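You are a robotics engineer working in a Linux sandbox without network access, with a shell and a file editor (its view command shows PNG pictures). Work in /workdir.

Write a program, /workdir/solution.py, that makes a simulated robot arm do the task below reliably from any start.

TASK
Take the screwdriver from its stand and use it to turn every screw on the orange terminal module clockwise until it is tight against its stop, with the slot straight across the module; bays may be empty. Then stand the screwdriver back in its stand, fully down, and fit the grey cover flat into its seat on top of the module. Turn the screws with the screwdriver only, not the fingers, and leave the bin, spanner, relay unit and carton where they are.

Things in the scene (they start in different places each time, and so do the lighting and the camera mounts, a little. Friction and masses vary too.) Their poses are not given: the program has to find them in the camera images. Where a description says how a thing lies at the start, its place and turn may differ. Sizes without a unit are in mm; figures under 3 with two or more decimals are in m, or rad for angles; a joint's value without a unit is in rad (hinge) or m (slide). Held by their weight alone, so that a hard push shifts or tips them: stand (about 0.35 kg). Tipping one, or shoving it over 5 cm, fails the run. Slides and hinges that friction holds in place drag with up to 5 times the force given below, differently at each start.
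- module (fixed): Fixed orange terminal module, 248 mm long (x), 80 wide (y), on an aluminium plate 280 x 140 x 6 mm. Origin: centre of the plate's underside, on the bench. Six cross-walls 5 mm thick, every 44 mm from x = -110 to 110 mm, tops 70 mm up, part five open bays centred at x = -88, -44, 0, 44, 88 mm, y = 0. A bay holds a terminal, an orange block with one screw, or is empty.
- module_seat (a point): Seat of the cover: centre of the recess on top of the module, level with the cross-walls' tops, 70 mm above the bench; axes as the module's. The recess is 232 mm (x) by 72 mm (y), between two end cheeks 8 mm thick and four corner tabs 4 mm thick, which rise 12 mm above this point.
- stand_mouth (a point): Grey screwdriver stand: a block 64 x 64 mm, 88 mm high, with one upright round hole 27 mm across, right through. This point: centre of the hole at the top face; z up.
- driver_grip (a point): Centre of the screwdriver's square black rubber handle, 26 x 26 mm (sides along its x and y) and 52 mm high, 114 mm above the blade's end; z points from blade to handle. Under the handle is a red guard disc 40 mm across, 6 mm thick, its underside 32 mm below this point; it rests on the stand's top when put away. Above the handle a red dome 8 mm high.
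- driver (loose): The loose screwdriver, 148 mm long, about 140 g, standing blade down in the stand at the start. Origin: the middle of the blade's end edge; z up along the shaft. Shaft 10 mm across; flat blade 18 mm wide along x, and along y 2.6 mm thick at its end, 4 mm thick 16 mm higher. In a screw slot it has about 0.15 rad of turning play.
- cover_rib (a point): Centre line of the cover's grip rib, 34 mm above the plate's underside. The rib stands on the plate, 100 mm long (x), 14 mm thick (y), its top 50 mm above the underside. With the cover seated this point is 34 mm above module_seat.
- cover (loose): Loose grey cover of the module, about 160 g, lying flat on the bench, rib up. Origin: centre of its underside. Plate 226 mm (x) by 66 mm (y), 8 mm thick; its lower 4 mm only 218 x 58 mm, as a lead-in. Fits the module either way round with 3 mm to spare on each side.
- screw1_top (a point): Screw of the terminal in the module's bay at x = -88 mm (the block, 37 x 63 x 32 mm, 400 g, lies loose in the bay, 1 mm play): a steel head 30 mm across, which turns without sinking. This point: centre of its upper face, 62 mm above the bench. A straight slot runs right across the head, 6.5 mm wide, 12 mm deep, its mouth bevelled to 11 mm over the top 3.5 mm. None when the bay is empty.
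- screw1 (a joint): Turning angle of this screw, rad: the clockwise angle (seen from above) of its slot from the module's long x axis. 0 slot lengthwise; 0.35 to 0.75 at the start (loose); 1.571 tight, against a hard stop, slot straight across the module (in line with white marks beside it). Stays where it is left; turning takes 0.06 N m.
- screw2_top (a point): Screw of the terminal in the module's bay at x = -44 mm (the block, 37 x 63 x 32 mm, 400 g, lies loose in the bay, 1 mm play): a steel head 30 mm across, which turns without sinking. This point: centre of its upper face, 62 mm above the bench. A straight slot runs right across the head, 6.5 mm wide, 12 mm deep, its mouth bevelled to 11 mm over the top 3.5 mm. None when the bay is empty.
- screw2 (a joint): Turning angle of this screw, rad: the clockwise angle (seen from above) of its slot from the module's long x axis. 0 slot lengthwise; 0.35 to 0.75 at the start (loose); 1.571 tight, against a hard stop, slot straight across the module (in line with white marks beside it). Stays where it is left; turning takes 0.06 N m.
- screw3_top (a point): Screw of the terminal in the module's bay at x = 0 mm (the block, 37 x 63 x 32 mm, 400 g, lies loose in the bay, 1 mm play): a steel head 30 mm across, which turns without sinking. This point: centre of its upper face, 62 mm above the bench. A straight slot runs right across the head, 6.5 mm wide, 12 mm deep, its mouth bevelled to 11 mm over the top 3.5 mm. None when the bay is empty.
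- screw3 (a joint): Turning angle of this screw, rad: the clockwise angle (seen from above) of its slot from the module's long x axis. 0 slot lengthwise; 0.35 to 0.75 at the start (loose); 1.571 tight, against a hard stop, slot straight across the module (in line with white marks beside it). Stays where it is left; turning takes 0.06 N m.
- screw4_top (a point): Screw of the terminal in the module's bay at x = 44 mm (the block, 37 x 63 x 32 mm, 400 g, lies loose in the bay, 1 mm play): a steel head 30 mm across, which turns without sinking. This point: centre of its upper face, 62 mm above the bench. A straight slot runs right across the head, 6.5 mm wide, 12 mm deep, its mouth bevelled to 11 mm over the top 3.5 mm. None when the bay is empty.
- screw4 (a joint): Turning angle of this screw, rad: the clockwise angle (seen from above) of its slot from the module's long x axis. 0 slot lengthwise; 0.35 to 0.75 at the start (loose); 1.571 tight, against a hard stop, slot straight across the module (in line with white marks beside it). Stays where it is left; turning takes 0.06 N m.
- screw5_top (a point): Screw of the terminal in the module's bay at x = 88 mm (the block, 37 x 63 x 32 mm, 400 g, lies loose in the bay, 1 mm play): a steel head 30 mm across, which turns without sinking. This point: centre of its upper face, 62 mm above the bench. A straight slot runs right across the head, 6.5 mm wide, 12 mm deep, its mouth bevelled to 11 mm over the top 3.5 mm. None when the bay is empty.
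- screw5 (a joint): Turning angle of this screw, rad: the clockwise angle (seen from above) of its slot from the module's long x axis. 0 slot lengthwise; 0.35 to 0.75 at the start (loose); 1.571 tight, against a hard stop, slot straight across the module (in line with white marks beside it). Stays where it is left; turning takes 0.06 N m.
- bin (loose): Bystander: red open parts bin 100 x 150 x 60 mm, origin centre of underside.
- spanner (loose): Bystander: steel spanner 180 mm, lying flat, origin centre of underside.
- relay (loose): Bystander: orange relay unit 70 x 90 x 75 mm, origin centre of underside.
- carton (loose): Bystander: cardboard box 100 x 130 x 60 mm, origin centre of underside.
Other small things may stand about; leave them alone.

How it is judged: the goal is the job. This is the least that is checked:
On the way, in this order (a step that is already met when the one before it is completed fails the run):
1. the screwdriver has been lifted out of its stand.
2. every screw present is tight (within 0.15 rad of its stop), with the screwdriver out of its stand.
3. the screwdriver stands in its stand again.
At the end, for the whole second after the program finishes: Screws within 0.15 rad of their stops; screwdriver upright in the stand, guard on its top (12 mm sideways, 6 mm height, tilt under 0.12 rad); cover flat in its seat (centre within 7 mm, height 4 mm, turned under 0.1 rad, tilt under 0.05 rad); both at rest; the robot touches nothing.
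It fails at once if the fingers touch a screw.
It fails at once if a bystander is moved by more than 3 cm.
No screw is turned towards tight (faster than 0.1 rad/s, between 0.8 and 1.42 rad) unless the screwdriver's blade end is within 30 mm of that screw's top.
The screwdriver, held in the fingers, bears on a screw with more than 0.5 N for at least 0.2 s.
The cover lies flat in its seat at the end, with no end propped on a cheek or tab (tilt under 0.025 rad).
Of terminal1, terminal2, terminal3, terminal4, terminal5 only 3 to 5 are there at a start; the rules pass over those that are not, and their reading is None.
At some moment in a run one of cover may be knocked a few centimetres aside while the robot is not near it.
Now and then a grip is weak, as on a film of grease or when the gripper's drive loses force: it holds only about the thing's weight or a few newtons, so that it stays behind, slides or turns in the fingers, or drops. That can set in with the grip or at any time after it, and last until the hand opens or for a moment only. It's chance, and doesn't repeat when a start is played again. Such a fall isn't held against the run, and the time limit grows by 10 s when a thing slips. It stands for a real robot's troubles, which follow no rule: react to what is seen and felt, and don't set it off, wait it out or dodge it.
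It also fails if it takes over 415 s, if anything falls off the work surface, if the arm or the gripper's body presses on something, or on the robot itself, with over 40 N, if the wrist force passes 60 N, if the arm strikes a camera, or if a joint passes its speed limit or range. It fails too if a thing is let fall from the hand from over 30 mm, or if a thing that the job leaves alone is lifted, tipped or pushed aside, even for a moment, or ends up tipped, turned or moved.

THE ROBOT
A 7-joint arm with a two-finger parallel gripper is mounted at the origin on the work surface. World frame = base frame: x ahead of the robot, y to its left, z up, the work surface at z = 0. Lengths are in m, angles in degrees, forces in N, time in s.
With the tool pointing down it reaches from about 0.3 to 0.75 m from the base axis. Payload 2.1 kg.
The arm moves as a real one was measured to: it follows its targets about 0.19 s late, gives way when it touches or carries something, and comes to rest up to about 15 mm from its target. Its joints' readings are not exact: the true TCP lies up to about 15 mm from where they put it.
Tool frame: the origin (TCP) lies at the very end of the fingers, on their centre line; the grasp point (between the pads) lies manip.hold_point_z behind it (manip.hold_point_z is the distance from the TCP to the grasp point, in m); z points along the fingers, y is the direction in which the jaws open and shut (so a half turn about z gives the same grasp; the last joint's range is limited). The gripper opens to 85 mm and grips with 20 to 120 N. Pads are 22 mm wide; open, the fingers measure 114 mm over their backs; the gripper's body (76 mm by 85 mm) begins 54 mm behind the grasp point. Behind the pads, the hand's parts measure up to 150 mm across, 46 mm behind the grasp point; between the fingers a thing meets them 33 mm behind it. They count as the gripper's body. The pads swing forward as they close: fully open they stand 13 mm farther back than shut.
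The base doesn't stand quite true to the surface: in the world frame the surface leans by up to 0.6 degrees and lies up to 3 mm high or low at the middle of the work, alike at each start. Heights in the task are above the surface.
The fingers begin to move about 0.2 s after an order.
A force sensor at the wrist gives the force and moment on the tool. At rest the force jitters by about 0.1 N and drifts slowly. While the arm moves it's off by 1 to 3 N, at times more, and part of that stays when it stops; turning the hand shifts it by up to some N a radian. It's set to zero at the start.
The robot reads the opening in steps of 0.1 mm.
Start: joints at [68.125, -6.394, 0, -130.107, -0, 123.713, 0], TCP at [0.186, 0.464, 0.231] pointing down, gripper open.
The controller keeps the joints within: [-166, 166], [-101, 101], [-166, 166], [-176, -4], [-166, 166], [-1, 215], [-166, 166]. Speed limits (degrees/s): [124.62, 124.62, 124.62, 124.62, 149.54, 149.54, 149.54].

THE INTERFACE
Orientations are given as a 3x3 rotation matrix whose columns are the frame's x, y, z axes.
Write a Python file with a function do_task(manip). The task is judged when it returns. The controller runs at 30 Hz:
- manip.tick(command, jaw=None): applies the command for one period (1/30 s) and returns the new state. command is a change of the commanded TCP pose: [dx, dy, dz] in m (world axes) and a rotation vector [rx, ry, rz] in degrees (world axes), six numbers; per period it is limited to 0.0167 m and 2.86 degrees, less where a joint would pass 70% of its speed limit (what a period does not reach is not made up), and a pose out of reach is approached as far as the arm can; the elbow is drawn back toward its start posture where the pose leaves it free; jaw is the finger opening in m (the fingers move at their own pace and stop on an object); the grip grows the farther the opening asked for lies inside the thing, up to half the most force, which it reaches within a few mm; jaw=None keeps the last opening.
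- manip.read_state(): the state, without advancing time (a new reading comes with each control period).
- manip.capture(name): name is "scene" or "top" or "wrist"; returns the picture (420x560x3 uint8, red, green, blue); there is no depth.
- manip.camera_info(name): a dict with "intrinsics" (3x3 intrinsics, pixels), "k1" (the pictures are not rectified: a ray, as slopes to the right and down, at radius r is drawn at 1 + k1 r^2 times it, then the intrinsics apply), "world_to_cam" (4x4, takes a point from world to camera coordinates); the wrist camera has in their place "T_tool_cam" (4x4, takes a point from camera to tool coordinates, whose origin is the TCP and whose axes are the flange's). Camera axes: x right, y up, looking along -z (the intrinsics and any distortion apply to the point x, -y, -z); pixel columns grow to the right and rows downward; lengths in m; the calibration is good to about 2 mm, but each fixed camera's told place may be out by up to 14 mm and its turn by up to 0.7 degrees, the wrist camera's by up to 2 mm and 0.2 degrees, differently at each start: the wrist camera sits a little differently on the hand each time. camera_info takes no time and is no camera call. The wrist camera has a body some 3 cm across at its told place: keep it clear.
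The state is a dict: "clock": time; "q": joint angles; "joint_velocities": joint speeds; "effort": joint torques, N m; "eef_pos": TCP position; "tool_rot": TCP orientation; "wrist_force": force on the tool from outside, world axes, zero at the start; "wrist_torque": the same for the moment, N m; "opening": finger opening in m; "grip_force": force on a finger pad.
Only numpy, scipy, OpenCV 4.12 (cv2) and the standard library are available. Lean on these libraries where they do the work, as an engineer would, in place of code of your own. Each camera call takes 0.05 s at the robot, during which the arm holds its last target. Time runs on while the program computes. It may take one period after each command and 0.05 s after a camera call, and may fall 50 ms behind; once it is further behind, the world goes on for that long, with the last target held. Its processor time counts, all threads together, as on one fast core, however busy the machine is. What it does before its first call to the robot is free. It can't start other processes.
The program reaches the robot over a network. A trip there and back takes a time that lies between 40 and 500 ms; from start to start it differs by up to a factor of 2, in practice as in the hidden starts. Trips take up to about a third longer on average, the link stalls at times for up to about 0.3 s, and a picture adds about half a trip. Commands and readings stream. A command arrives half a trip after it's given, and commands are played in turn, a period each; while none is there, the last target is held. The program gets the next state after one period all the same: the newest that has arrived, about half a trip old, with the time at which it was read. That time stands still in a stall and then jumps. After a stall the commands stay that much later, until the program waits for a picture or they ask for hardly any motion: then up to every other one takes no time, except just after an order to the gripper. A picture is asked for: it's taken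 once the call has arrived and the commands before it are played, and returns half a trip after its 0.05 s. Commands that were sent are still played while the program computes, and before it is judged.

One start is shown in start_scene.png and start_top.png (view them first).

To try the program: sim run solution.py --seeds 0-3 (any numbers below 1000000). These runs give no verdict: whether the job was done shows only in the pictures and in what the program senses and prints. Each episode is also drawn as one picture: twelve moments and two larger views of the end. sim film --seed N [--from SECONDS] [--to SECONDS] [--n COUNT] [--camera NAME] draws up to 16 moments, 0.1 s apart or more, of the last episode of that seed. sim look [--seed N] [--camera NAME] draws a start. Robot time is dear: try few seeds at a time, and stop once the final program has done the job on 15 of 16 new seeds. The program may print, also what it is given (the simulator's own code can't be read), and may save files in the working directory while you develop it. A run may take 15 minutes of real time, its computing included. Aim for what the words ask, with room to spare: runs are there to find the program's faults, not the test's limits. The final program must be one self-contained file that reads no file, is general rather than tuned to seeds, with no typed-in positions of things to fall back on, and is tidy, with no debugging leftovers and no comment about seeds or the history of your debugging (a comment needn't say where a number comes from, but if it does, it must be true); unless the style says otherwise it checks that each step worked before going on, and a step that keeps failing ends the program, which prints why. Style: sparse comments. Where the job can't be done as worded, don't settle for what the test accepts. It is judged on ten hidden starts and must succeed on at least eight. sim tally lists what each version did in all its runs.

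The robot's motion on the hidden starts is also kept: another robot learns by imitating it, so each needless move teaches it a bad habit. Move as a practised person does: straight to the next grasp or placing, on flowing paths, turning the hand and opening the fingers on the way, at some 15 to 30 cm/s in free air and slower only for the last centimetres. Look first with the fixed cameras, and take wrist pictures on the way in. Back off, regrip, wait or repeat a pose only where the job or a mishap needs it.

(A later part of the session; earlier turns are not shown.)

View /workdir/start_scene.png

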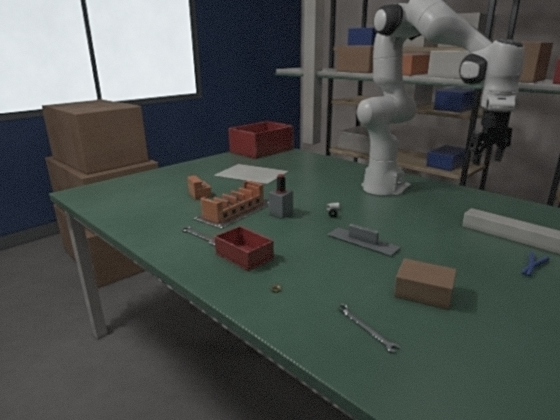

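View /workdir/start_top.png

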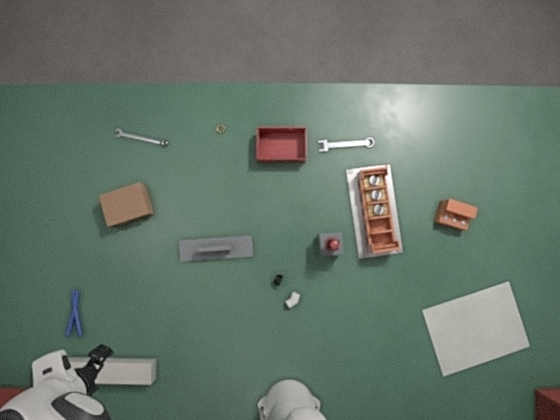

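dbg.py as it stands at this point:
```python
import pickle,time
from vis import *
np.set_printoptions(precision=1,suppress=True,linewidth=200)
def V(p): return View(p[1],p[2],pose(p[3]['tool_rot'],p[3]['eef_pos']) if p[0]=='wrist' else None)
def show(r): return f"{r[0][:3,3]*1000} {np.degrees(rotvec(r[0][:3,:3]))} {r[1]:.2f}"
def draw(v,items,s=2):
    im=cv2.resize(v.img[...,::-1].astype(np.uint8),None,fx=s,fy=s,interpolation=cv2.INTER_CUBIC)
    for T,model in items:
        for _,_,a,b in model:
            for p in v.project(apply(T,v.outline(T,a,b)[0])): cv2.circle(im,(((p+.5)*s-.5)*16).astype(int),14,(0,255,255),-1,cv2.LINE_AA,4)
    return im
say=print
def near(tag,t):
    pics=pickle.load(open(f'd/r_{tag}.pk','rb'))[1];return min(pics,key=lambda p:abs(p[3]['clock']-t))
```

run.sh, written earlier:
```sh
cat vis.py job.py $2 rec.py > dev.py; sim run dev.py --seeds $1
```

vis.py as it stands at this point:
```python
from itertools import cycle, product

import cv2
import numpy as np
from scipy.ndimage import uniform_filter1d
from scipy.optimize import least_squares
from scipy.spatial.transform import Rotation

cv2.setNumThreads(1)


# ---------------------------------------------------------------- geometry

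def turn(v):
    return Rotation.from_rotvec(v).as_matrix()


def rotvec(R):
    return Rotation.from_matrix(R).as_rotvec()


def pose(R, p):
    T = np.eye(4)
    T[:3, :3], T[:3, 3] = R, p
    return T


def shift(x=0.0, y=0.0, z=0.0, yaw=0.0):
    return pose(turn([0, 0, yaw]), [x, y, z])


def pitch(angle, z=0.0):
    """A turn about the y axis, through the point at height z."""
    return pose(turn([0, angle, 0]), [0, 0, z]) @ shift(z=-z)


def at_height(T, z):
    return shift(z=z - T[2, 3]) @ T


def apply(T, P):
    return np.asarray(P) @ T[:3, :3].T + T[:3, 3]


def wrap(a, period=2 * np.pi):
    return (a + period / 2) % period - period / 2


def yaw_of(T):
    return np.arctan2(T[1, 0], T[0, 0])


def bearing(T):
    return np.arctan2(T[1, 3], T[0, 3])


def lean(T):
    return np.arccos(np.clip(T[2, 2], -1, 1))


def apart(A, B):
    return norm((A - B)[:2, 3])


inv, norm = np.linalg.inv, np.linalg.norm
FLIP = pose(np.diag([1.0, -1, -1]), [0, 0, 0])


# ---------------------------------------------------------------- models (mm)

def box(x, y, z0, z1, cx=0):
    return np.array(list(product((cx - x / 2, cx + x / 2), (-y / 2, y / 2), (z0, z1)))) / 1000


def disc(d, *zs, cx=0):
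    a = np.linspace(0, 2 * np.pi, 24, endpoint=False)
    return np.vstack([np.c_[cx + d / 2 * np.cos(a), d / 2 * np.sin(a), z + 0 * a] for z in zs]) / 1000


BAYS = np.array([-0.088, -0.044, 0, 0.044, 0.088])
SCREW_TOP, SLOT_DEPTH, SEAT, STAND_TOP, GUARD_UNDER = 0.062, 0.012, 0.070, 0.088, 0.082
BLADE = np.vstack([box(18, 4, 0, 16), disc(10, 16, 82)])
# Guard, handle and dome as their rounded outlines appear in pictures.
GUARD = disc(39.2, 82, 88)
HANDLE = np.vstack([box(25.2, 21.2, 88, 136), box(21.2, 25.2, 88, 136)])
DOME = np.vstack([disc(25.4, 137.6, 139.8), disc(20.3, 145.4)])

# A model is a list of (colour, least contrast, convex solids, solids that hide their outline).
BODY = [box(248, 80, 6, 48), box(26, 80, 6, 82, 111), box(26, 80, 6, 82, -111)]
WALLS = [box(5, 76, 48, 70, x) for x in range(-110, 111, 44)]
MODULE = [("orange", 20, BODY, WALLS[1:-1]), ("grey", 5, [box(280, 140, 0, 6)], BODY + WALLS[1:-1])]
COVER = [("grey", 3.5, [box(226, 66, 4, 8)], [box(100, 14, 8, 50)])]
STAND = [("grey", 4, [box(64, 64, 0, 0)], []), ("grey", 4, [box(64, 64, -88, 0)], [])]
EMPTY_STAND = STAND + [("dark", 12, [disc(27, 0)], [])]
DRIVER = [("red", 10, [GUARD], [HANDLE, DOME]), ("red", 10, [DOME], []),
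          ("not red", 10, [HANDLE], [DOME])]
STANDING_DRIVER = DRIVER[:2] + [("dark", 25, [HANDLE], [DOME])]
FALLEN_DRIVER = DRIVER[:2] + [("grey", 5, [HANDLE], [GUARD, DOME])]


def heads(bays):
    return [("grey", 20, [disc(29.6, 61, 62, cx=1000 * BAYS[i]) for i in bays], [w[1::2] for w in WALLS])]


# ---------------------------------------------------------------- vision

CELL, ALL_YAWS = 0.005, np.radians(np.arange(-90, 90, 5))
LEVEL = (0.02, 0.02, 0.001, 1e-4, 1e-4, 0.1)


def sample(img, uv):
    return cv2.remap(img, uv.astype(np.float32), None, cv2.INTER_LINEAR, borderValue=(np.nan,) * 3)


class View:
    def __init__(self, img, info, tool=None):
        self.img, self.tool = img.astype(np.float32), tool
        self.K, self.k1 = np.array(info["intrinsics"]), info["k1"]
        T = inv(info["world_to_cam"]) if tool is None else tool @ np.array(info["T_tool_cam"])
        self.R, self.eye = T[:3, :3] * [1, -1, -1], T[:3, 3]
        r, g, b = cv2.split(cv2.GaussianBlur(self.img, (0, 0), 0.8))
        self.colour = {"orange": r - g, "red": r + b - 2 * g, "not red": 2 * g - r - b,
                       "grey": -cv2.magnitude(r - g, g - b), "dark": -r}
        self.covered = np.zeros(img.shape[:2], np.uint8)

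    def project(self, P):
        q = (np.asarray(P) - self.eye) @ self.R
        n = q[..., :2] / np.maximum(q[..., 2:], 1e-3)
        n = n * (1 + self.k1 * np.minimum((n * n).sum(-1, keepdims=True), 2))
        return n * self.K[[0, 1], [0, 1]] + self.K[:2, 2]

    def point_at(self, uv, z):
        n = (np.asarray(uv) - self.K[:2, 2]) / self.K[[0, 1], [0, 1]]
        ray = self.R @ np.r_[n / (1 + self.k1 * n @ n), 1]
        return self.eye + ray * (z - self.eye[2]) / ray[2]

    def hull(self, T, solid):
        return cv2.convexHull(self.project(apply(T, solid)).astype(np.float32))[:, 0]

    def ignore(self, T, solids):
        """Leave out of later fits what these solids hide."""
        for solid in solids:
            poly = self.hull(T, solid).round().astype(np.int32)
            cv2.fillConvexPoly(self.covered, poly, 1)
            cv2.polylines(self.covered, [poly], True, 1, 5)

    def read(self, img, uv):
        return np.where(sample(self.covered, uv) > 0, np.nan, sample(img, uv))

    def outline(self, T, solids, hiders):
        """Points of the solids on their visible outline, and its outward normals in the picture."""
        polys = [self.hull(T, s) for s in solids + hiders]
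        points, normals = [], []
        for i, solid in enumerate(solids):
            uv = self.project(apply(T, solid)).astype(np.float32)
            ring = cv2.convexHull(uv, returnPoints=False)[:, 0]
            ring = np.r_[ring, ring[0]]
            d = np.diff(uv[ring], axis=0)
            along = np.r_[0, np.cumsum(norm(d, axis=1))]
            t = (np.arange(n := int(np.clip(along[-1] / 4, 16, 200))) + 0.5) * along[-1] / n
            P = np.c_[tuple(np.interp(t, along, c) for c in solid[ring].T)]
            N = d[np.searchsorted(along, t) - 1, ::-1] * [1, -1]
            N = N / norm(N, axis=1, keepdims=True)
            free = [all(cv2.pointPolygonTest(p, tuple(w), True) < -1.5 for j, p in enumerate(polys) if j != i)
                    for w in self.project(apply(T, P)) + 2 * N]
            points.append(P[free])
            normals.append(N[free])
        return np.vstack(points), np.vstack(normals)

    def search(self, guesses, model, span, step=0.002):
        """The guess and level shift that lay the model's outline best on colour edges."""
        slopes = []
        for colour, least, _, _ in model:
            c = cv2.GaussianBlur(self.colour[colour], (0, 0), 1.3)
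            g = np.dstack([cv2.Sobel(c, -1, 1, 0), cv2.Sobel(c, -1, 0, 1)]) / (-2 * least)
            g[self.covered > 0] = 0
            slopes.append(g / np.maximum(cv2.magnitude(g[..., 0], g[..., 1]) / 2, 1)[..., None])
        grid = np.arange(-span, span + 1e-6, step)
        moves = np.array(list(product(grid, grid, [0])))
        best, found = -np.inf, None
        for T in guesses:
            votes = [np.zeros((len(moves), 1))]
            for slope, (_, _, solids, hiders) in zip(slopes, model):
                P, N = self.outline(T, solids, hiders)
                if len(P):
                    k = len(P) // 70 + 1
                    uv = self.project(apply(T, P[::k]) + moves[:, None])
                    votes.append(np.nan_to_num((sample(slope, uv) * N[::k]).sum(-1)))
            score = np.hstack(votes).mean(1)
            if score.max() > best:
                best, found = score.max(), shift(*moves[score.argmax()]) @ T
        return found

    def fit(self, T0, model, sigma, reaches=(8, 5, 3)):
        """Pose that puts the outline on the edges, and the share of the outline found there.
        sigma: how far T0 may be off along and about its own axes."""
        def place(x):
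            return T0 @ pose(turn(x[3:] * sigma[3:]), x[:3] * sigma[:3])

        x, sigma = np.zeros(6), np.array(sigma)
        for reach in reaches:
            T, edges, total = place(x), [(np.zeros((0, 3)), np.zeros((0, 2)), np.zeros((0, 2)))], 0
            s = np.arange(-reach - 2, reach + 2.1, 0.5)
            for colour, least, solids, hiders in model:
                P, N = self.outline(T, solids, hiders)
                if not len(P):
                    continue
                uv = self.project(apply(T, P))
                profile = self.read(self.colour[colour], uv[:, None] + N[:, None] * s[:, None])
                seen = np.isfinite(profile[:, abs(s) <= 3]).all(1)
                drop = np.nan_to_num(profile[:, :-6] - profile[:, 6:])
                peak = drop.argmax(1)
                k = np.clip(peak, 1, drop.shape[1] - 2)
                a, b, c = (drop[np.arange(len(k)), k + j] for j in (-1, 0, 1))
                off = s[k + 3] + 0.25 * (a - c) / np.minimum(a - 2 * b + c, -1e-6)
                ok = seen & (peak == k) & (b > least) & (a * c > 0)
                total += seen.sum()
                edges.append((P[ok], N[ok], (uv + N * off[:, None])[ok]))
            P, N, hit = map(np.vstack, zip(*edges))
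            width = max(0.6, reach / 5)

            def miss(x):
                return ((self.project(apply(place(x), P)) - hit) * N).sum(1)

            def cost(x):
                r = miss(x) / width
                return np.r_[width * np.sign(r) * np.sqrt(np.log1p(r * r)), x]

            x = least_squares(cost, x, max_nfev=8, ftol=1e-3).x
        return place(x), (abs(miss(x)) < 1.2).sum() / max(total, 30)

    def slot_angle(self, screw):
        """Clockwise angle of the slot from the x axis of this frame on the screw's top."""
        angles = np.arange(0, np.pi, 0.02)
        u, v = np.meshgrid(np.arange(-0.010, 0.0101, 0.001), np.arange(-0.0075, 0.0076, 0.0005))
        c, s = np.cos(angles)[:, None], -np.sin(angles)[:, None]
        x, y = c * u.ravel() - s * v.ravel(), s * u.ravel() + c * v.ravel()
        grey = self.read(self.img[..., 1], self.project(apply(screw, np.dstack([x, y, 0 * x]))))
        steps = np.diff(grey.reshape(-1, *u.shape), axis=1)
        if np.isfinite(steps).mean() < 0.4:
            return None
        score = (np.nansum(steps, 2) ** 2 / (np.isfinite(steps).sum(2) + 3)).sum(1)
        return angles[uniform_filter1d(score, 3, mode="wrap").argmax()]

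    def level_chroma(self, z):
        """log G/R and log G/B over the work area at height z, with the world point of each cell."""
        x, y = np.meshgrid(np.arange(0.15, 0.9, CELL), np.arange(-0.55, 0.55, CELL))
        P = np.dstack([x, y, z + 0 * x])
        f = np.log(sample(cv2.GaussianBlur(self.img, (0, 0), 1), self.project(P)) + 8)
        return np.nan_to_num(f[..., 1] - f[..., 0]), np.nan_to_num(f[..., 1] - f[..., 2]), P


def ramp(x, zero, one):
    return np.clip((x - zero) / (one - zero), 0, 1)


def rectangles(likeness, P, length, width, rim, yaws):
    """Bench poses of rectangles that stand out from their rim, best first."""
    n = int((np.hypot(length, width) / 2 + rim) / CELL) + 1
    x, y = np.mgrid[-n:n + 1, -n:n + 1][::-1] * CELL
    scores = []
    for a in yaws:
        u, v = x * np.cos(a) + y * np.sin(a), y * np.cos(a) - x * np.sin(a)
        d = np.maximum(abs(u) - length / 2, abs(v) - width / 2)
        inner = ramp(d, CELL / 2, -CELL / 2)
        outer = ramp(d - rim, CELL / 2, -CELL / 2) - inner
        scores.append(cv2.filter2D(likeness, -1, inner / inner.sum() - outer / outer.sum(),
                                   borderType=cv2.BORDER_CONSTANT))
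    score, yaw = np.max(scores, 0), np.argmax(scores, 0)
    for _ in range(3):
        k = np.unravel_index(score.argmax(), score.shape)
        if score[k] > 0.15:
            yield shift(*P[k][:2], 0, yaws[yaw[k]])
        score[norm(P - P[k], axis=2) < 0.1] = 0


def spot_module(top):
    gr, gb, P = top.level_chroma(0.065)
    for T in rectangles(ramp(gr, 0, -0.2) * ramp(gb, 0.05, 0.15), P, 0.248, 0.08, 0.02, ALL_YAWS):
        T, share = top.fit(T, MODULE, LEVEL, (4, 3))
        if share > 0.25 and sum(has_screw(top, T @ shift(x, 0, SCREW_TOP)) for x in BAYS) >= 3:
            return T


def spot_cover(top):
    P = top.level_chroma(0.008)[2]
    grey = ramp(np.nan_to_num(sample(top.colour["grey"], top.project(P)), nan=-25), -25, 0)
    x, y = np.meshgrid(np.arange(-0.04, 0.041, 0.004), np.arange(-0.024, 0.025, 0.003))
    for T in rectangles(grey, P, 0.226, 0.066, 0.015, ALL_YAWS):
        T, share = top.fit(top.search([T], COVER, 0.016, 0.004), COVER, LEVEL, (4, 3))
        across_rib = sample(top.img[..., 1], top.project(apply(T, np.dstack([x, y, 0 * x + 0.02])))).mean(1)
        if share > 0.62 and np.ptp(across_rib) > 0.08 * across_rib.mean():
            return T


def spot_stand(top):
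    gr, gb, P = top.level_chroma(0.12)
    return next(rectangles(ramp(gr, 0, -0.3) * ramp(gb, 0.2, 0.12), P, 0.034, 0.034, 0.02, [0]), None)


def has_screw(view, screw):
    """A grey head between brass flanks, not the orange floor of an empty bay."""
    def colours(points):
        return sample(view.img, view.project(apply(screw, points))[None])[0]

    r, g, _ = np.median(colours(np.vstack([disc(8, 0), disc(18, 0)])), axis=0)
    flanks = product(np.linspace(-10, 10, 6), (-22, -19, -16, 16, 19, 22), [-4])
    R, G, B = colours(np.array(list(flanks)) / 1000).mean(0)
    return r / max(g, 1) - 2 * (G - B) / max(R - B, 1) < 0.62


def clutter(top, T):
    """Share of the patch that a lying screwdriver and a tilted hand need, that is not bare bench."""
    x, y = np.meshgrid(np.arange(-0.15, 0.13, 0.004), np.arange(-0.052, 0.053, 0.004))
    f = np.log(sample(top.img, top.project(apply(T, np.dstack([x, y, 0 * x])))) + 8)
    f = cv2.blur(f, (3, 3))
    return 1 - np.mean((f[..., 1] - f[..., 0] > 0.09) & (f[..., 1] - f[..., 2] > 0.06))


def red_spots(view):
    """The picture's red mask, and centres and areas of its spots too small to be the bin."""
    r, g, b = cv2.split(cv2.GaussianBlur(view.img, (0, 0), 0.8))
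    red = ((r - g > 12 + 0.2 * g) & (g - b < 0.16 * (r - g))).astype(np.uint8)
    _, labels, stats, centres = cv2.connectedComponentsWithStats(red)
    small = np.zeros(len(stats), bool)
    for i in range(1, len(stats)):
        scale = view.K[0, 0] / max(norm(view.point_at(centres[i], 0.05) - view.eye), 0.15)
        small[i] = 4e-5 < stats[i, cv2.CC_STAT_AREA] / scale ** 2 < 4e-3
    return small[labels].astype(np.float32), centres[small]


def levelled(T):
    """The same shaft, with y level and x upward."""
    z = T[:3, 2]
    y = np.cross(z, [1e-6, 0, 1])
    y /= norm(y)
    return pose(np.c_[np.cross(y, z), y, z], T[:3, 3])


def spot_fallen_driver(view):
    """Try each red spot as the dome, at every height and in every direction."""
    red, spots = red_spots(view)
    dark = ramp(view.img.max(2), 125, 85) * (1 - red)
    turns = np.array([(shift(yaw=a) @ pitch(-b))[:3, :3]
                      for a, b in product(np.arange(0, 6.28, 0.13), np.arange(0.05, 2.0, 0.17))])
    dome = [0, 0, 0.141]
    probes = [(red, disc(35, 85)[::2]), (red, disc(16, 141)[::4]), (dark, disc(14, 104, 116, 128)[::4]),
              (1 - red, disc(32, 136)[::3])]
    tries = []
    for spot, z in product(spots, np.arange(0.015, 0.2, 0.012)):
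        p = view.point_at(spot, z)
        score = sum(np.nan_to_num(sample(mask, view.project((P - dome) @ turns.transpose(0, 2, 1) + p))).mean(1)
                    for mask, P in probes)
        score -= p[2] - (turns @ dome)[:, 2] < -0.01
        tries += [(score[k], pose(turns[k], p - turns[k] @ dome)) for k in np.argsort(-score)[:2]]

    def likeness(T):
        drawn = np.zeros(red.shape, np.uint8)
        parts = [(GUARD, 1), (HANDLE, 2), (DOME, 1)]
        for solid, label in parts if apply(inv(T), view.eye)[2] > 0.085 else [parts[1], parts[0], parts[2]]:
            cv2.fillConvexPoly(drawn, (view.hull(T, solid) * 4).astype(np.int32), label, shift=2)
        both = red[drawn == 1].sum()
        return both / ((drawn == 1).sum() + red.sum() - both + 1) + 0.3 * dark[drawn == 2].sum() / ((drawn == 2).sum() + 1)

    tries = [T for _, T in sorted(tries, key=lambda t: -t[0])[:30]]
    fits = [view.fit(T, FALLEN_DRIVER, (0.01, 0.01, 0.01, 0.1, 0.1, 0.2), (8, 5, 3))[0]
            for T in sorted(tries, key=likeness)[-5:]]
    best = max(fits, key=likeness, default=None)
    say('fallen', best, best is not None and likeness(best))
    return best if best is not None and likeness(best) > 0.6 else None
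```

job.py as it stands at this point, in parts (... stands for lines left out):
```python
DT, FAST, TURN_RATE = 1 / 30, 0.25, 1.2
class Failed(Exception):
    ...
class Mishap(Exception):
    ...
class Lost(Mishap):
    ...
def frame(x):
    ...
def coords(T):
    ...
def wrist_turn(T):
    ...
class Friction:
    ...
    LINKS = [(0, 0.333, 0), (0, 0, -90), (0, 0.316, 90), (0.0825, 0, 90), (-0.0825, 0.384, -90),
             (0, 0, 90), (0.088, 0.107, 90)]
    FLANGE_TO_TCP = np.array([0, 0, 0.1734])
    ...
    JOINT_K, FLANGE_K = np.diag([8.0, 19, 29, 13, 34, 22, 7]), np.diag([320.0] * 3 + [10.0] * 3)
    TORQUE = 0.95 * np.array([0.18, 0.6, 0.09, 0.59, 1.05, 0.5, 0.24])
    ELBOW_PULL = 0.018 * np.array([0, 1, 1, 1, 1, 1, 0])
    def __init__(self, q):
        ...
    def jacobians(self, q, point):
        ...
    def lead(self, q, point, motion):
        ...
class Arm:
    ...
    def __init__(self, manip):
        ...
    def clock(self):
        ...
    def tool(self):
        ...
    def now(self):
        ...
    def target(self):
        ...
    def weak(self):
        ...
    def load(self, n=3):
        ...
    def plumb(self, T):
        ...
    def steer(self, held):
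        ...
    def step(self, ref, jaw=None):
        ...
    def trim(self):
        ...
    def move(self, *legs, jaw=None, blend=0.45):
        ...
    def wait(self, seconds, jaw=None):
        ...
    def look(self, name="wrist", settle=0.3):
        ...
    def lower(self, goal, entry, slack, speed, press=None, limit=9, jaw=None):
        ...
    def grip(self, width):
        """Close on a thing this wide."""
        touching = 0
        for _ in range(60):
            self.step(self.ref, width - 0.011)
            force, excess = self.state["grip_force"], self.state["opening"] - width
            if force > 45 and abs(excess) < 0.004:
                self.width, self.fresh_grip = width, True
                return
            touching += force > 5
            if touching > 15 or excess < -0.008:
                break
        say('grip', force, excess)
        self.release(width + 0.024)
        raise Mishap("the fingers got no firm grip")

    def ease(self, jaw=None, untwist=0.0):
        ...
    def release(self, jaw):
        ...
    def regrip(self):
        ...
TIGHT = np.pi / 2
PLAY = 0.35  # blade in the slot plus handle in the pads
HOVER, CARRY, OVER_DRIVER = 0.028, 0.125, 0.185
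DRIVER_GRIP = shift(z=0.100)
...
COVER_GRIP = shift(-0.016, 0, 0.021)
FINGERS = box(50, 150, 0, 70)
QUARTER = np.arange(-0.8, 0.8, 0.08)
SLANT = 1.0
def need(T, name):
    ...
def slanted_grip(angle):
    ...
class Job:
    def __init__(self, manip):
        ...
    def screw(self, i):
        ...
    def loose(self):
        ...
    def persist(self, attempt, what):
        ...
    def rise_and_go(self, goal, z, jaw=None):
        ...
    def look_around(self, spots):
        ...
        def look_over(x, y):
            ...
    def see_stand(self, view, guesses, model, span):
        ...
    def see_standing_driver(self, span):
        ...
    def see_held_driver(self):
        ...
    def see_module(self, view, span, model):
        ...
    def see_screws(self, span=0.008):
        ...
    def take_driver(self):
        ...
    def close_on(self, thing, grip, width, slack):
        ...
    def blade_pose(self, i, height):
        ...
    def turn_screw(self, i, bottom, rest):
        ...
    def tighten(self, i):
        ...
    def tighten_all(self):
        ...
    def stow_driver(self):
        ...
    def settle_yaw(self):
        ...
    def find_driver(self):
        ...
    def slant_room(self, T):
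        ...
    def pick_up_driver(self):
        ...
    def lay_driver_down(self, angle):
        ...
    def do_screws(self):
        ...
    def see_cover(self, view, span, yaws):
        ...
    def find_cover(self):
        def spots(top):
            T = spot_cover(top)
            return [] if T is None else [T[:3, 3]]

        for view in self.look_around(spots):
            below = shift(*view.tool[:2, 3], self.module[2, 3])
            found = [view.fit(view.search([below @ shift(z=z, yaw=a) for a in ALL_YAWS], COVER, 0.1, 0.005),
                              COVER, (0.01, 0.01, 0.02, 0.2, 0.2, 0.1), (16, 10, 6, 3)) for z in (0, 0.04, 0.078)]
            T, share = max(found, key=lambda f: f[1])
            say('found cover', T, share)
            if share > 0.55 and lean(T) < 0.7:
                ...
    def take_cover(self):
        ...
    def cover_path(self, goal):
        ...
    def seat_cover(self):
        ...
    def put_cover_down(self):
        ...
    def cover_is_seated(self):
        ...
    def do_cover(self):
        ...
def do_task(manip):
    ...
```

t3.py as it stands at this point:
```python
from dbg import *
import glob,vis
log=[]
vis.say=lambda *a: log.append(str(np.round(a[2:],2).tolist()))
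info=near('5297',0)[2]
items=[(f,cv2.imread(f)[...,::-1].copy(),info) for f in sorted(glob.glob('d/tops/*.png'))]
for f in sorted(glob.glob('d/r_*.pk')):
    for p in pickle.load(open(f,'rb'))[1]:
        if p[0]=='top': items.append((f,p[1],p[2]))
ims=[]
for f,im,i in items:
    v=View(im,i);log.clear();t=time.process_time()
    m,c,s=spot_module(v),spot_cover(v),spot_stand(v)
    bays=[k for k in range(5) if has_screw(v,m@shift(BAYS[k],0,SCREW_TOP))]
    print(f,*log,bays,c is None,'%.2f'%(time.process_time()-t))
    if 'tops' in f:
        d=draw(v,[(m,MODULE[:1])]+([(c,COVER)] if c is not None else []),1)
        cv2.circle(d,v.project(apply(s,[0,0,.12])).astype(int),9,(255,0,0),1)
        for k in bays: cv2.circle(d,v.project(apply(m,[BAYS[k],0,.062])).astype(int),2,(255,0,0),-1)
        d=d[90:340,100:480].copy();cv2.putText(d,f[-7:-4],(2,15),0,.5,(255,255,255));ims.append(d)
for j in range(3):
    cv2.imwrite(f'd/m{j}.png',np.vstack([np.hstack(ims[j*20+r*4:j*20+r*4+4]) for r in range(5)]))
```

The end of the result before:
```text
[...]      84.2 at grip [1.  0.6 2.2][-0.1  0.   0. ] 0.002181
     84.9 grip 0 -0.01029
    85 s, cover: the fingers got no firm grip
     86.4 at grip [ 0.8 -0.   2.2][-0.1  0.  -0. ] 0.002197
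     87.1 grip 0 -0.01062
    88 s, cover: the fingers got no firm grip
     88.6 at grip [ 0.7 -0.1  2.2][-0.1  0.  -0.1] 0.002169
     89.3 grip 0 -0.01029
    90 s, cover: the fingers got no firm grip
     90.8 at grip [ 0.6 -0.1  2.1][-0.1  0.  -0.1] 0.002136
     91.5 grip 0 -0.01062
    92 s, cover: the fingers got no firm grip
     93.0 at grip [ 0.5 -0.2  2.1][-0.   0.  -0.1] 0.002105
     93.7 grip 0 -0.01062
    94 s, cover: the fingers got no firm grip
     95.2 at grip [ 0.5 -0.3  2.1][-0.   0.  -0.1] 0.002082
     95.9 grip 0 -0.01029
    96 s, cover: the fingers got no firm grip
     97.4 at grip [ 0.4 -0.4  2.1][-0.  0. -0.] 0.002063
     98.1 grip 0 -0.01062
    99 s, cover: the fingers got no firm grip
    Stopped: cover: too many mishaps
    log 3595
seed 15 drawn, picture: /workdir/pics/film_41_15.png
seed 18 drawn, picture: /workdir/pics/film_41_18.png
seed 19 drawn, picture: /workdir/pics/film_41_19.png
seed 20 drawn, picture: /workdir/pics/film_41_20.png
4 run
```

```bash
cd /workdir && cat > t7.py <<'E'
from dbg import *
import sys
ims=[near(sys.argv[1],float(t))[1][...,::-1] for t in sys.argv[2:]]
while len(ims)%3: ims.append(ims[0]*0)
cv2.imwrite('d/m.png',np.vstack([np.hstack(ims[i:i+3]) for i in range(0,len(ims),3)]))
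E
python3 t7.py 3595 66.9 70 72.8 75.5 78 80
```

View /workdir/d/m.png

View /workdir/pics/film_41_15.png

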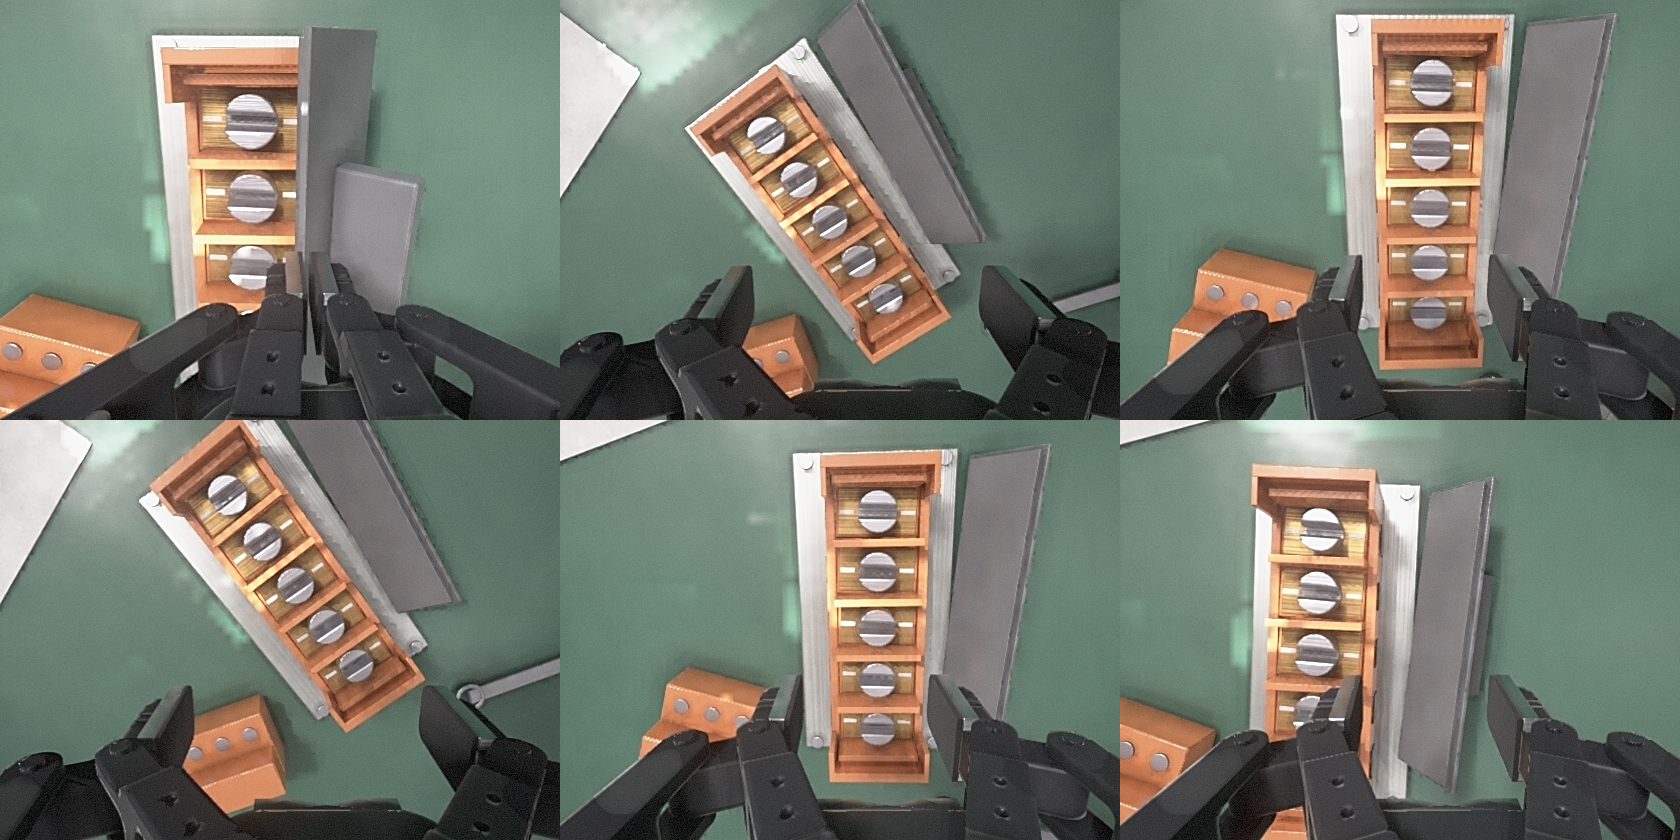

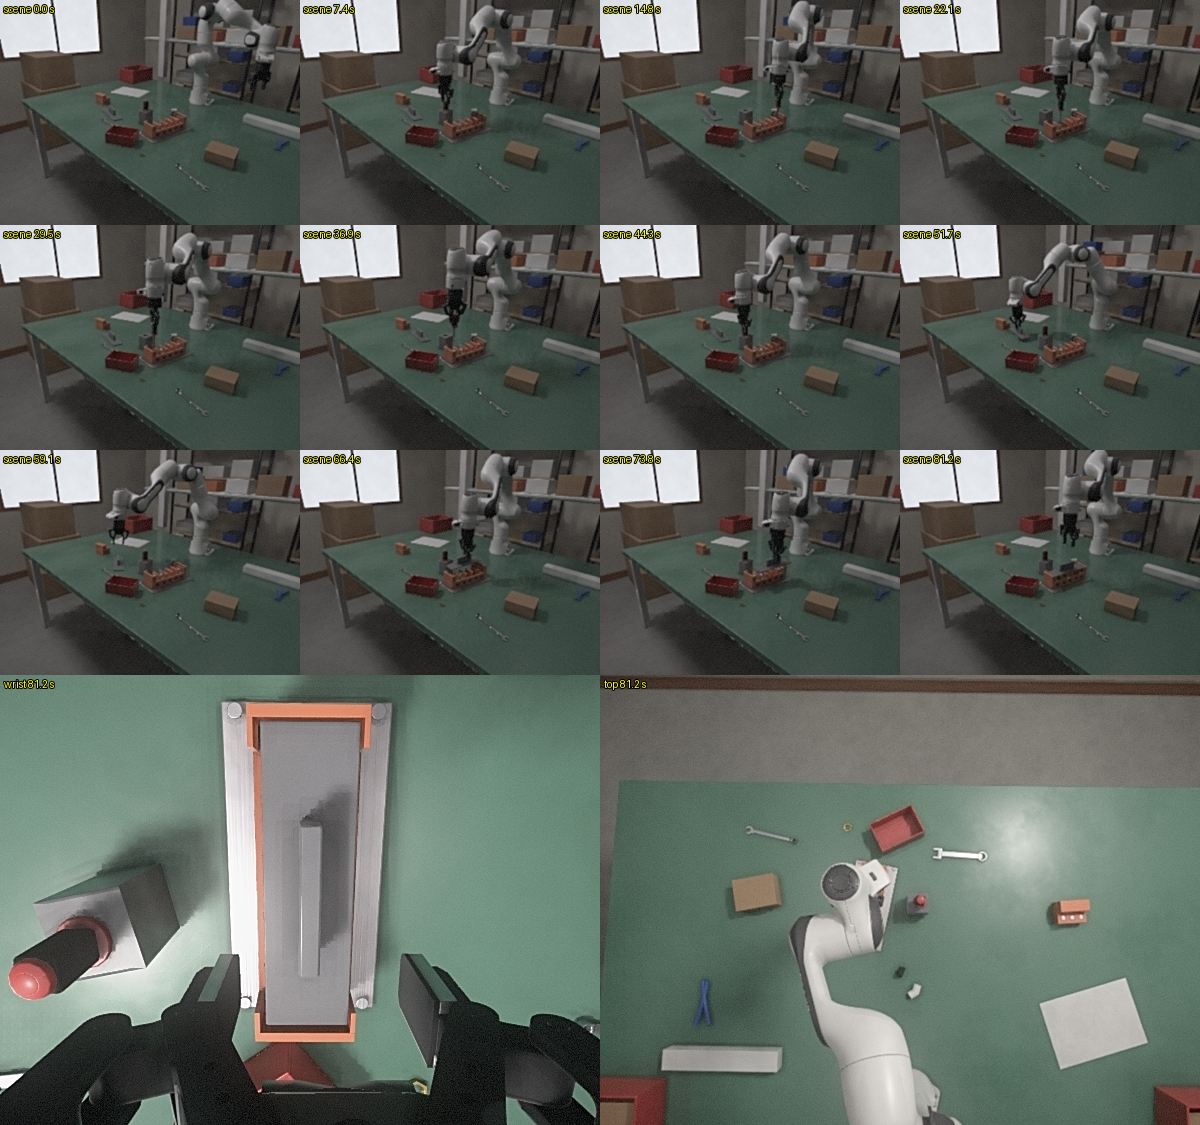

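```bash
cd /workdir && python3 - <<'E'
s=open('vis.py').read()
a=s.index('def spot_cover');b=s.index('def spot_stand')
s=s[:a]+'''def shows_rib(view, cover):
    x, y = np.meshgrid(np.arange(-0.04, 0.041, 0.004), np.arange(-0.024, 0.025, 0.002))
    uv = view.project(apply(cover, np.dstack([x, y, 0 * x + 0.02])))
    across = np.nan_to_num(sample(view.img[..., 1], uv)).mean(1)
    return np.ptp(across) > 0.08 * across.mean() and np.mean(sample(view.colour["grey"], uv) > -14) > 0.7


def spot_cover(top):
    P = top.level_chroma(0.008)[2]
    grey = ramp(np.nan_to_num(sample(top.colour["grey"], top.project(P)), nan=-25), -25, 0)
    for T in rectangles(grey, P, 0.226, 0.066, 0.015, ALL_YAWS):
        T, share = top.fit(top.search([T], COVER, 0.016, 0.004), COVER, LEVEL, (4, 3))
        if share > 0.62 and shows_rib(top, T):
            return T


'''+s[b:]
open('vis.py','w').write(s)
s=open('job.py').read()
def rep(a,b):
    global s
    assert s.count(a)==1,(s.count(a),a)
    s=s.replace(a,b)
rep('''        raise Mishap("the fingers got no firm grip")''','''        raise Mishap("the fingers got no firm grip") if touching else Lost("the fingers closed on nothing")''')
rep("if share > 0.55 and lean(T) < 0.7:","if share > 0.55 and lean(T) < 0.7 and shows_rib(view, T):")
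open('job.py','w').write(s)
E
cat > t8.py <<'E'
from dbg import *
import glob
def P(p,r): return pose(turn(np.radians(r)),np.array(p)/1000)
for tag,t,p,r in [('5297',56.4,[628.3,-264.6,8.7],[-6.3,-.2,51.6]),('2737',68.9,[668.3,178.4,13.2],[-3.8,-.1,46.9]),('1085',62.3,[651.6,255.8,6.5],[.8,-1,-1.7]),('3595',70.2,[485.7,-370.2,64.2],[.2,-1.6,.5]),('3595',78,[469.7,-286.4,84],[-3.9,12.9,2.6])]:
    print(tag,shows_rib(V(near(tag,t)),P(p,r)))
info=near('5297',0)[2]
print([f for f in sorted(glob.glob('d/tops/*.png')) if any(g(View(cv2.imread(f)[...,::-1].copy(),info)) is None for g in (spot_cover,spot_module))])
E
python3 t8.py
cat > hook1.py <<'E'
_n={}
def HOOK(r,c,jaw):
    st=r.m.read_state();k=int(abs(r.pics[0][2]['world_to_cam'][0][3])*1e6)%10000
    if st['grip_force']>30 and 't0' not in _n: _n['t0']=st['clock']
    if 't0' in _n and st['clock']>_n['t0']+{2067:2.2,3586:6.0,3567:7.6,1085:2.6}.get(k,2):
        _n['c']=_n.get('c',0)+1
        if _n['c']==1: print('HOOK drop',st['clock'])
        if _n['c']<=5: return c,0.034
        if _n['c']==6: return c,0.015
    return c,jaw
E
sh run.sh 11,16,17,19 hook1.py | grep -v -E "angles|turned|module"
```

```text
5297 True
2737 True
1085 True
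3595 False
3595 True
[]
seed 11: ran (56.99 s, 1.83 s of it while the program computed)
  peaks (forces smoothed over 0.04 s; joint_speed as a share of its limit): {'wrist_N': 3.46, 'joint_speed': 0.59}
  printed:
      0.6 survey [0, 1, 2] {0: 0.42, 1: 0.68, 2: 0.44} 0.6117 [561.2 157.5] [665. -15.] [ 579.5 -278.9]
      4.8 stand [694.6 -21.1  94.6][-0.  -0.   3.5] 0.8158
      4.8 driver [694.9 -20.5   9.1][-0.  0. 11.] 0.7596
      6.6 stand [693.4 -22.8  93.5][-0.  -0.   3.9] 0.7444
      6.6 driver [693.1 -21.6  10.6][-0.  -0.  13.1] 0.6172
      8.4 at grip [-0.5  0.   2.8][-0.1  0.1 -0.1] 0.002821
    HOOK drop 11.35
     12.6 held [ -28.2    5.3 -131.8][-0.1 15.1  0.1] 0.2568 0
    12 s, screws: the screwdriver is slipping in the fingers
    13 s, screws: it slipped out of the fingers
     15.6 fallen [508.1 188.7  61.6][-114.7  -49.8  -87. ] 0.8922
     18.2 fallen again [505.  191.6  58.5][-42.9  99.6  32.2] 0.7475 -1.845
     20.2 at grip [-0.3 -0.3  3. ][ 0.2 -0.2  0. ] 0.002962
     21.2 lay [457.9 251.3  24.9][-38.1 -84.  -38.1] 0
     31.5 fallen [470.7 262.3   8.5][-33.7 -79.3 -36.9] 0.9565
     35.1 fallen again [472.1 257.3   9.5][-33.9 -79.1 -37.4] 0.4062 1
     37.2 at grip [1.3 0.8 2.2][-0.   0.1  0. ] 0.002168
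     44.0 held [ 97.8   1.8 -23.3][  0.3 -70.9   0.1] 0.3607 58.56
     44.0 stand [671.4  -1.5  94.4][-0.  -0.   6.9] 0.1333
    44 s, screws: the stand is not clearly seen
     45.7 held [102.1   1.5 -25.1][  0.2 -72.9  -0. ] 0.3446 58.57
     45.7 stand [673.4 -42.8  93.5][-0.  -0.   3.9] 0
    46 s, screws: the stand is not clearly seen
     47.4 held [101.8   1.4 -25.1][  0.1 -72.8  -0. ] 0.3184 58.58
     47.4 stand [673.4 -42.8  93.5][-0.  -0.   3.9] 0
    47 s, screws: the stand is not clearly seen
     49.0 held [101.8   1.1 -25.1][  0.  -72.8  -0.1] 0.3073 58.58
     49.0 stand [673.4 -42.8  93.5][-0.  -0.   3.9] 0
    49 s, screws: the stand is not clearly seen
     50.6 held [101.8   0.9 -24.9][ -0.1 -72.8  -0.2] 0.3073 58.58
     50.6 stand [673.4 -42.8  93.5][-0.  -0.   3.9] 0
    51 s, screws: the stand is not clearly seen
     52.2 held [101.8   0.8 -25.1][ -0.1 -72.8  -0.2] 0.3184 58.57
     52.2 stand [673.4 -42.8  93.5][-0.  -0.   3.9] 0
    52 s, screws: the stand is not clearly seen
     53.8 held [101.8   0.5 -24.9][ -0.2 -72.8  -0.3] 0.3017 58.57
     53.8 stand [673.4 -42.8  93.5][-0.  -0.   3.9] 0
    54 s, screws: the stand is not clearly seen
     55.5 held [101.6   0.2 -24.9][ -0.3 -72.7  -0.3] 0.3128 58.57
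     55.5 stand [673.4 -42.8  93.5][-0.  -0.   3.9] 0
    55 s, screws: the stand is not clearly seen
    Stopped: screws: too many mishaps
    log 2067
seed 16: ran (69.58 s, 1.63 s of it while the program computed)
  peaks (forces smoothed over 0.04 s; joint_speed as a share of its limit): {'wrist_N': 5.65, 'joint_speed': 0.6}
  printed:
      0.6 survey [0, 2, 3, 4] {0: 0.75, 2: 0.75, 3: 0.75, 4: 0.62} 0.57 [ 489.9 -233.1] [615.  40.] [425.7 134.6]
      4.4 stand [636.9  44.9  94.9][-0.  -0.  -8.3] 0.8344
      4.4 driver [638.   45.4  11. ][-0.  -0.  -1.5] 0.8654
      6.1 stand [636.3  42.9  94.6][-0.  -0.  -8.2] 0.8242
      6.1 driver [637.1  43.4  11.1][-0.  -0.  -1.5] 0.7734
      7.9 at grip [-0.3 -0.4  2.3][-0.1  0.   0.1] 0.002327
     12.2 held [  0.1   0.6 -98.4][-0.2 -0.9  0. ] 0.3934 58.78
     14.7 in slot [-0.1  0.6 -1.3][ 0. -0. -0.] -0.001258 [-1.1  0.7  1.9 -0. ]
    HOOK drop 16.225
     19.5 held [  3.4   0.1 -97.2][-0.4 -1.8  0.1] 0.3989 55.55
     21.6 in slot [0.1 0.7 0.7][ 0.1 -0.1 -0. ] 0.0006832 [-0.8  0.6  2.7 -0. ]
     27.5 held [  3.4   0.1 -97.1][-0.4 -1.9  0.2] 0.4153 55.59
     29.6 in slot [-0.3  0.4  1. ][0.1 0.  0. ] 0.001047 [-1.9  0.5  2.2 -0. ]
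     35.5 held [  4.    0.  -97.2][-0.4 -2.1  0.3] 0.4348 55.6
     38.5 in slot [ 0.6 -0.4  1.3][-0.1 -0.1  0.1] 0.001254 [-1.3  0.6  1.4 -0. ]
     43.9 held [  4.1   0.1 -97.1][-0.4 -2.1  0.5] 0.3934 55.61
     44.5 cover again [425.8 134.7   0.2][  0.    0.  -84.3]
     47.8 held [  4.2  -0.1 -96.8][-0.4 -2.3  0.7] 0.4396 55.6
     47.8 stand [637.3  39.8  93.2][-0.  -0.  -8.3] 0.7864
     51.5 stowed [1.  0.2 1.3][-0.  -0.1 -0.1] 0.001265 [-1.2  0.3  2.4 -0. ]
     55.1 cover [450.6 137.8   7.4][  0.1  -0.4 -84.3] 0.8549
     57.4 at grip [-0.1 -0.9  2.8][-0.1  0.1  0. ] 0.002849
     61.6 held cover 0 [-1.9  1.4 -4.2][ 0.  -0.7 -0.2] 0.925
     61.6 held cover [-1.9  1.4 -4.8][ 0.  -0.2 -0.2] 0.9375 60.06
     65.6 seated [ 0.3 -0.2  0.6][-0.  -0.   0.1] 0.0006142 [-1.   0.3  0.8 -0. ]
     68.1 final [-3.4 -0.6 -0. ][-0.   0.   0.1] 0.7853
    Done: screws tight, screwdriver in its stand, cover seated.
    log 3567
seed 17: ran (64.66 s, 1.2 s of it while the program computed)
  peaks (forces smoothed over 0.04 s; joint_speed as a share of its limit): {'wrist_N': 4.8, 'joint_speed': 0.55}
  printed:
      0.5 survey [0, 2, 3] {0: 0.44, 2: 0.56, 3: 0.62} 0.5367 [602.  244.1] [490.  35.] [ 562.9 -194.4]
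      4.0 stand [510.7  15.2  95. ][-0.  -0.  -9.7] 0.7829
      4.0 driver [512.1  15.5  10.4][-0.  -0.  -4.2] 0.8585
      5.6 stand [510.7  14.7  94.8][-0.  -0.  -9.5] 0.8222
      5.6 driver [511.6  15.3  10.9][-0.  -0.  -8.8] 0.664
      7.5 at grip [-0.1 -0.4  2.2][-0.1  0.1  0.2] 0.002229
     11.3 held [ -0.9   0.6 -99.2][-0.2 -0.9  0.3] 0.5659 58.49
    HOOK drop 14.2417
     14.5 in slot [1.  0.4 1.1][-0.1 -0.1 -0.1] 0.001095 [-0.1 -0.4  1.8  0. ]
    15 s: the grip is weak, gripping afresh in the slot
     18.3 held [ -2.1   0.4 -98.3][-0.4 -1.5  0.3] 0.5604 58.76
     20.4 in slot [0.2 0.3 1.3][ 0.  -0.1  0. ] 0.001324 [ 0.4 -0.3  1.9  0. ]
     25.5 held [ -2.3   0.2 -98. ][-0.4 -1.5  0.4] 0.6284 58.86
     27.6 in slot [-0.1  0.4  2.4][ 0.1  0.1 -0.2] 0.002397 [ 0.1 -0.5  2.5  0. ]
     32.6 held [ -2.1   0.2 -97.9][-0.5 -1.6  0.4] 0.6557 58.9
     34.7 in slot [ 1.  -0.4  2.1][-0.  -0.1  0. ] 0.002116 [ 0.1 -0.3  2.   0. ]
     38.7 held [ -1.8  -0.2 -97.6][-0.6 -1.8  0.4] 0.5956 58.86
     39.3 cover again [ 529.8 -232.7    0.1][ -0.   -0.  -84.8]
     42.0 held [ -2.1   0.2 -97.9][-0.5 -1.6  0.4] 0.6284 58.91
     42.1 stand [511.1  12.2  94.8][-0.  -0.  -9.7] 0.7874
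     45.9 stowed [ 1.3  0.1 -0.3][ 0.  -0.1  0. ] -0.0003201 [-0.1  0.1  2.1  0. ]
     49.6 cover [ 551.5 -259.5    7.3][ -0.8  -1.3 -85.2] 0.9948
     51.7 at grip [-0.2 -1.7  2.9][-0.2 -0.1 -0. ] 0.002855
     57.0 held cover 0 [-2.4  1.1 -3.4][ 0.  -1.2 -0.2] 0.9125
     57.0 held cover [-2.4  1.1 -4.6][ 0.  -0.2 -0.2] 0.9125 63.1
     60.8 seated [1.4 0.5 0.5][ 0.1 -0.1  0. ] 0.0004697 [-0.  -0.1  0.5  0. ]
     63.2 final [ 2.7  0.2 -0. ][-0.   0.  -0.6] 0.7566
    Done: screws tight, screwdriver in its stand, cover seated.
    log 3586
seed 19: ran (99.17 s, 2.23 s of it while the program computed)
  peaks (forces smoothed over 0.04 s; joint_speed as a share of its limit): {'wrist_N': 15.09, 'joint_speed': 0.58}
  printed:
      0.5 survey [0, 1, 2, 3, 4] {0: 0.68, 1: 0.56, 2: 0.75, 3: 0.72, 4: 0.56} 0.4867 [ 629.2 -124.3] [670.  25.] [598.5 283.7]
      4.4 stand [668.6   2.   94.4][-0.   0.  -2.8] 0.8194
      4.4 driver [670.    2.2   8.3][-0.   0.  -6.6] 0.7547
      5.9 stand [667.5   1.2  93.6][-0.  -0.  -2.5] 0.8462
      6.0 driver [668.5   1.8  10.3][-0.  -0.  -7.3] 0.7402
      7.6 at grip [-0.4 -0.4  2.1][-0.1  0.1  0.1] 0.002148
     11.0 held [  0.2  -0.4 -98.5][-0.3 -0.8  0.2] 0.6011 58.68
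    HOOK drop 11.1667
     11.9 in slot [ 3.6  4.  42.7][ 0.3 -0.3 -1. ] 0.04272 [-0.9  0.   7.7  0. ]
     14.6 held [  -0.6    0.2 -130.2][-0.1 -0.2  0.3] 0.7007 58.76
    15 s, screws: the screwdriver is slipping in the fingers
     17.2 held [  -0.2    0.1 -132.2][-0.1 -0.1  0.5] 0.6939 25
     17.2 stand [670.2  -1.9  94.3][-0.  -0.  -2.7] 0.7807
     20.7 stowed [ 0.2  1.5 -2.7][ 0.2 -0.1 -0.1] -0.002748 [-0.3  0.3  1.  -0. ]
    21 s, screws: gripping the screwdriver afresh
     22.4 stand [667.4   1.5  92.6][-0.  -0.  -2.5] 0.8128
     22.5 driver [670.3  -0.4  10.1][-0.  -0.  -8.5] 0.75
     24.2 at grip [-0.2  0.2  2.5][ 0.1  0.  -0. ] 0.00254
    28 s, screws: the grip is weak
     29.1 stand [667.4   1.5  92.6][-0.  -0.  -2.5] 0.8267
     29.1 driver [671.    0.   10.3][-0. -0. -9.] 0.7687
     30.8 at grip [-0.2  0.4  2.9][0.1 0.  0. ] 0.002903
     34.3 held [   1.4   -0.5 -100.2][-0.4 -0.8  0. ] 0.581 58.73
     36.9 in slot [ 1.9 -2.7 12.1][-0.5 -0.2 -0.1] 0.01209 [-1.4  0.4  7.3 -0. ]
     39.8 held [  1.6  -0.6 -99.9][-0.4 -1.   0.1] 0.6257 58.75
     42.0 in slot [ 0.3 -0.2 -0.3][-0.  -0.1  0. ] -0.0002912 [0.  0.1 1.2 0. ]
     46.6 held [   1.6   -0.6 -100.2][-0.4 -0.9  0.2] 0.6201 58.75
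     48.8 in slot [-0.1  0.5  0.2][-0. -0.  0.] 0.0002396 [-0.5  0.1  1.5  0. ]
     53.5 held [  1.6  -0.8 -99.6][-0.5 -1.1  0.2] 0.6167 58.75
     55.7 in slot [-1.2  1.1  0. ][0.  0.  0.1] 3.075e-05 [-0.4 -0.1  1.6  0. ]
     60.6 held [  1.8  -0.8 -99.7][-0.5 -1.1  0.3] 0.6313 58.82
     62.9 in slot [ 0.9 -1.3 -0.4][0.1 0.  0. ] -0.0003563 [-0.5  0.2  2.   0. ]
     68.0 held [   1.8   -0.7 -100.1][-0.5 -1.   0.2] 0.6034 58.82
     70.5 in slot [ 1.2 -0.7 -0.3][-0.  -0.2  0. ] -0.0002515 [-0.1  0.   1.8  0. ]
     74.9 held [   1.4   -0.8 -100.5][-0.5 -0.7  0.2] 0.5307 58.82
     75.5 cover again [640.8 318.3   0.1][  0.   -0.  -18.8]
     78.3 held [   1.3   -0.9 -100.6][-0.6 -0.7  0.2] 0.5363 58.83
     78.3 stand [669.   -2.1  93.3][-0.  -0.  -2.7] 0.7667
     81.9 stowed [ 0.7  0.  -0.5][-0.  -0.1 -0. ] -0.0005079 [-0.5  0.   1.5 -0. ]
     85.4 cover [646.5 300.2   7.7][ -0.   -1.5 -19.6] 1
     87.5 at grip [-0.3  0.2  2.9][0.3 0.3 0. ] 0.002921
     92.5 held cover 0 [-2.6  0.4 -4.8][-0.  -0.4 -0. ] 0.9753
     92.5 held cover [-2.6  0.4 -5.3][-0.  -0.1 -0. ] 0.9753 62.52
     95.3 seated [-0.  -1.1  0.1][-0.2  0.1  0. ] 0.0001264 [-0.2  0.1  0.   0. ]
     97.7 final [ 0.8  0.  -0. ][-0.  -0.   0.1] 0.5895
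    Done: screws tight, screwdriver in its stand, cover seated.
    log 1085
seed 11 drawn, picture: /workdir/pics/film_45_11.png
seed 16 drawn, picture: /workdir/pics/film_45_16.png
seed 17 drawn, picture: /workdir/pics/film_45_17.png
seed 19 drawn, picture: /workdir/pics/film_45_19.png
4 run
```

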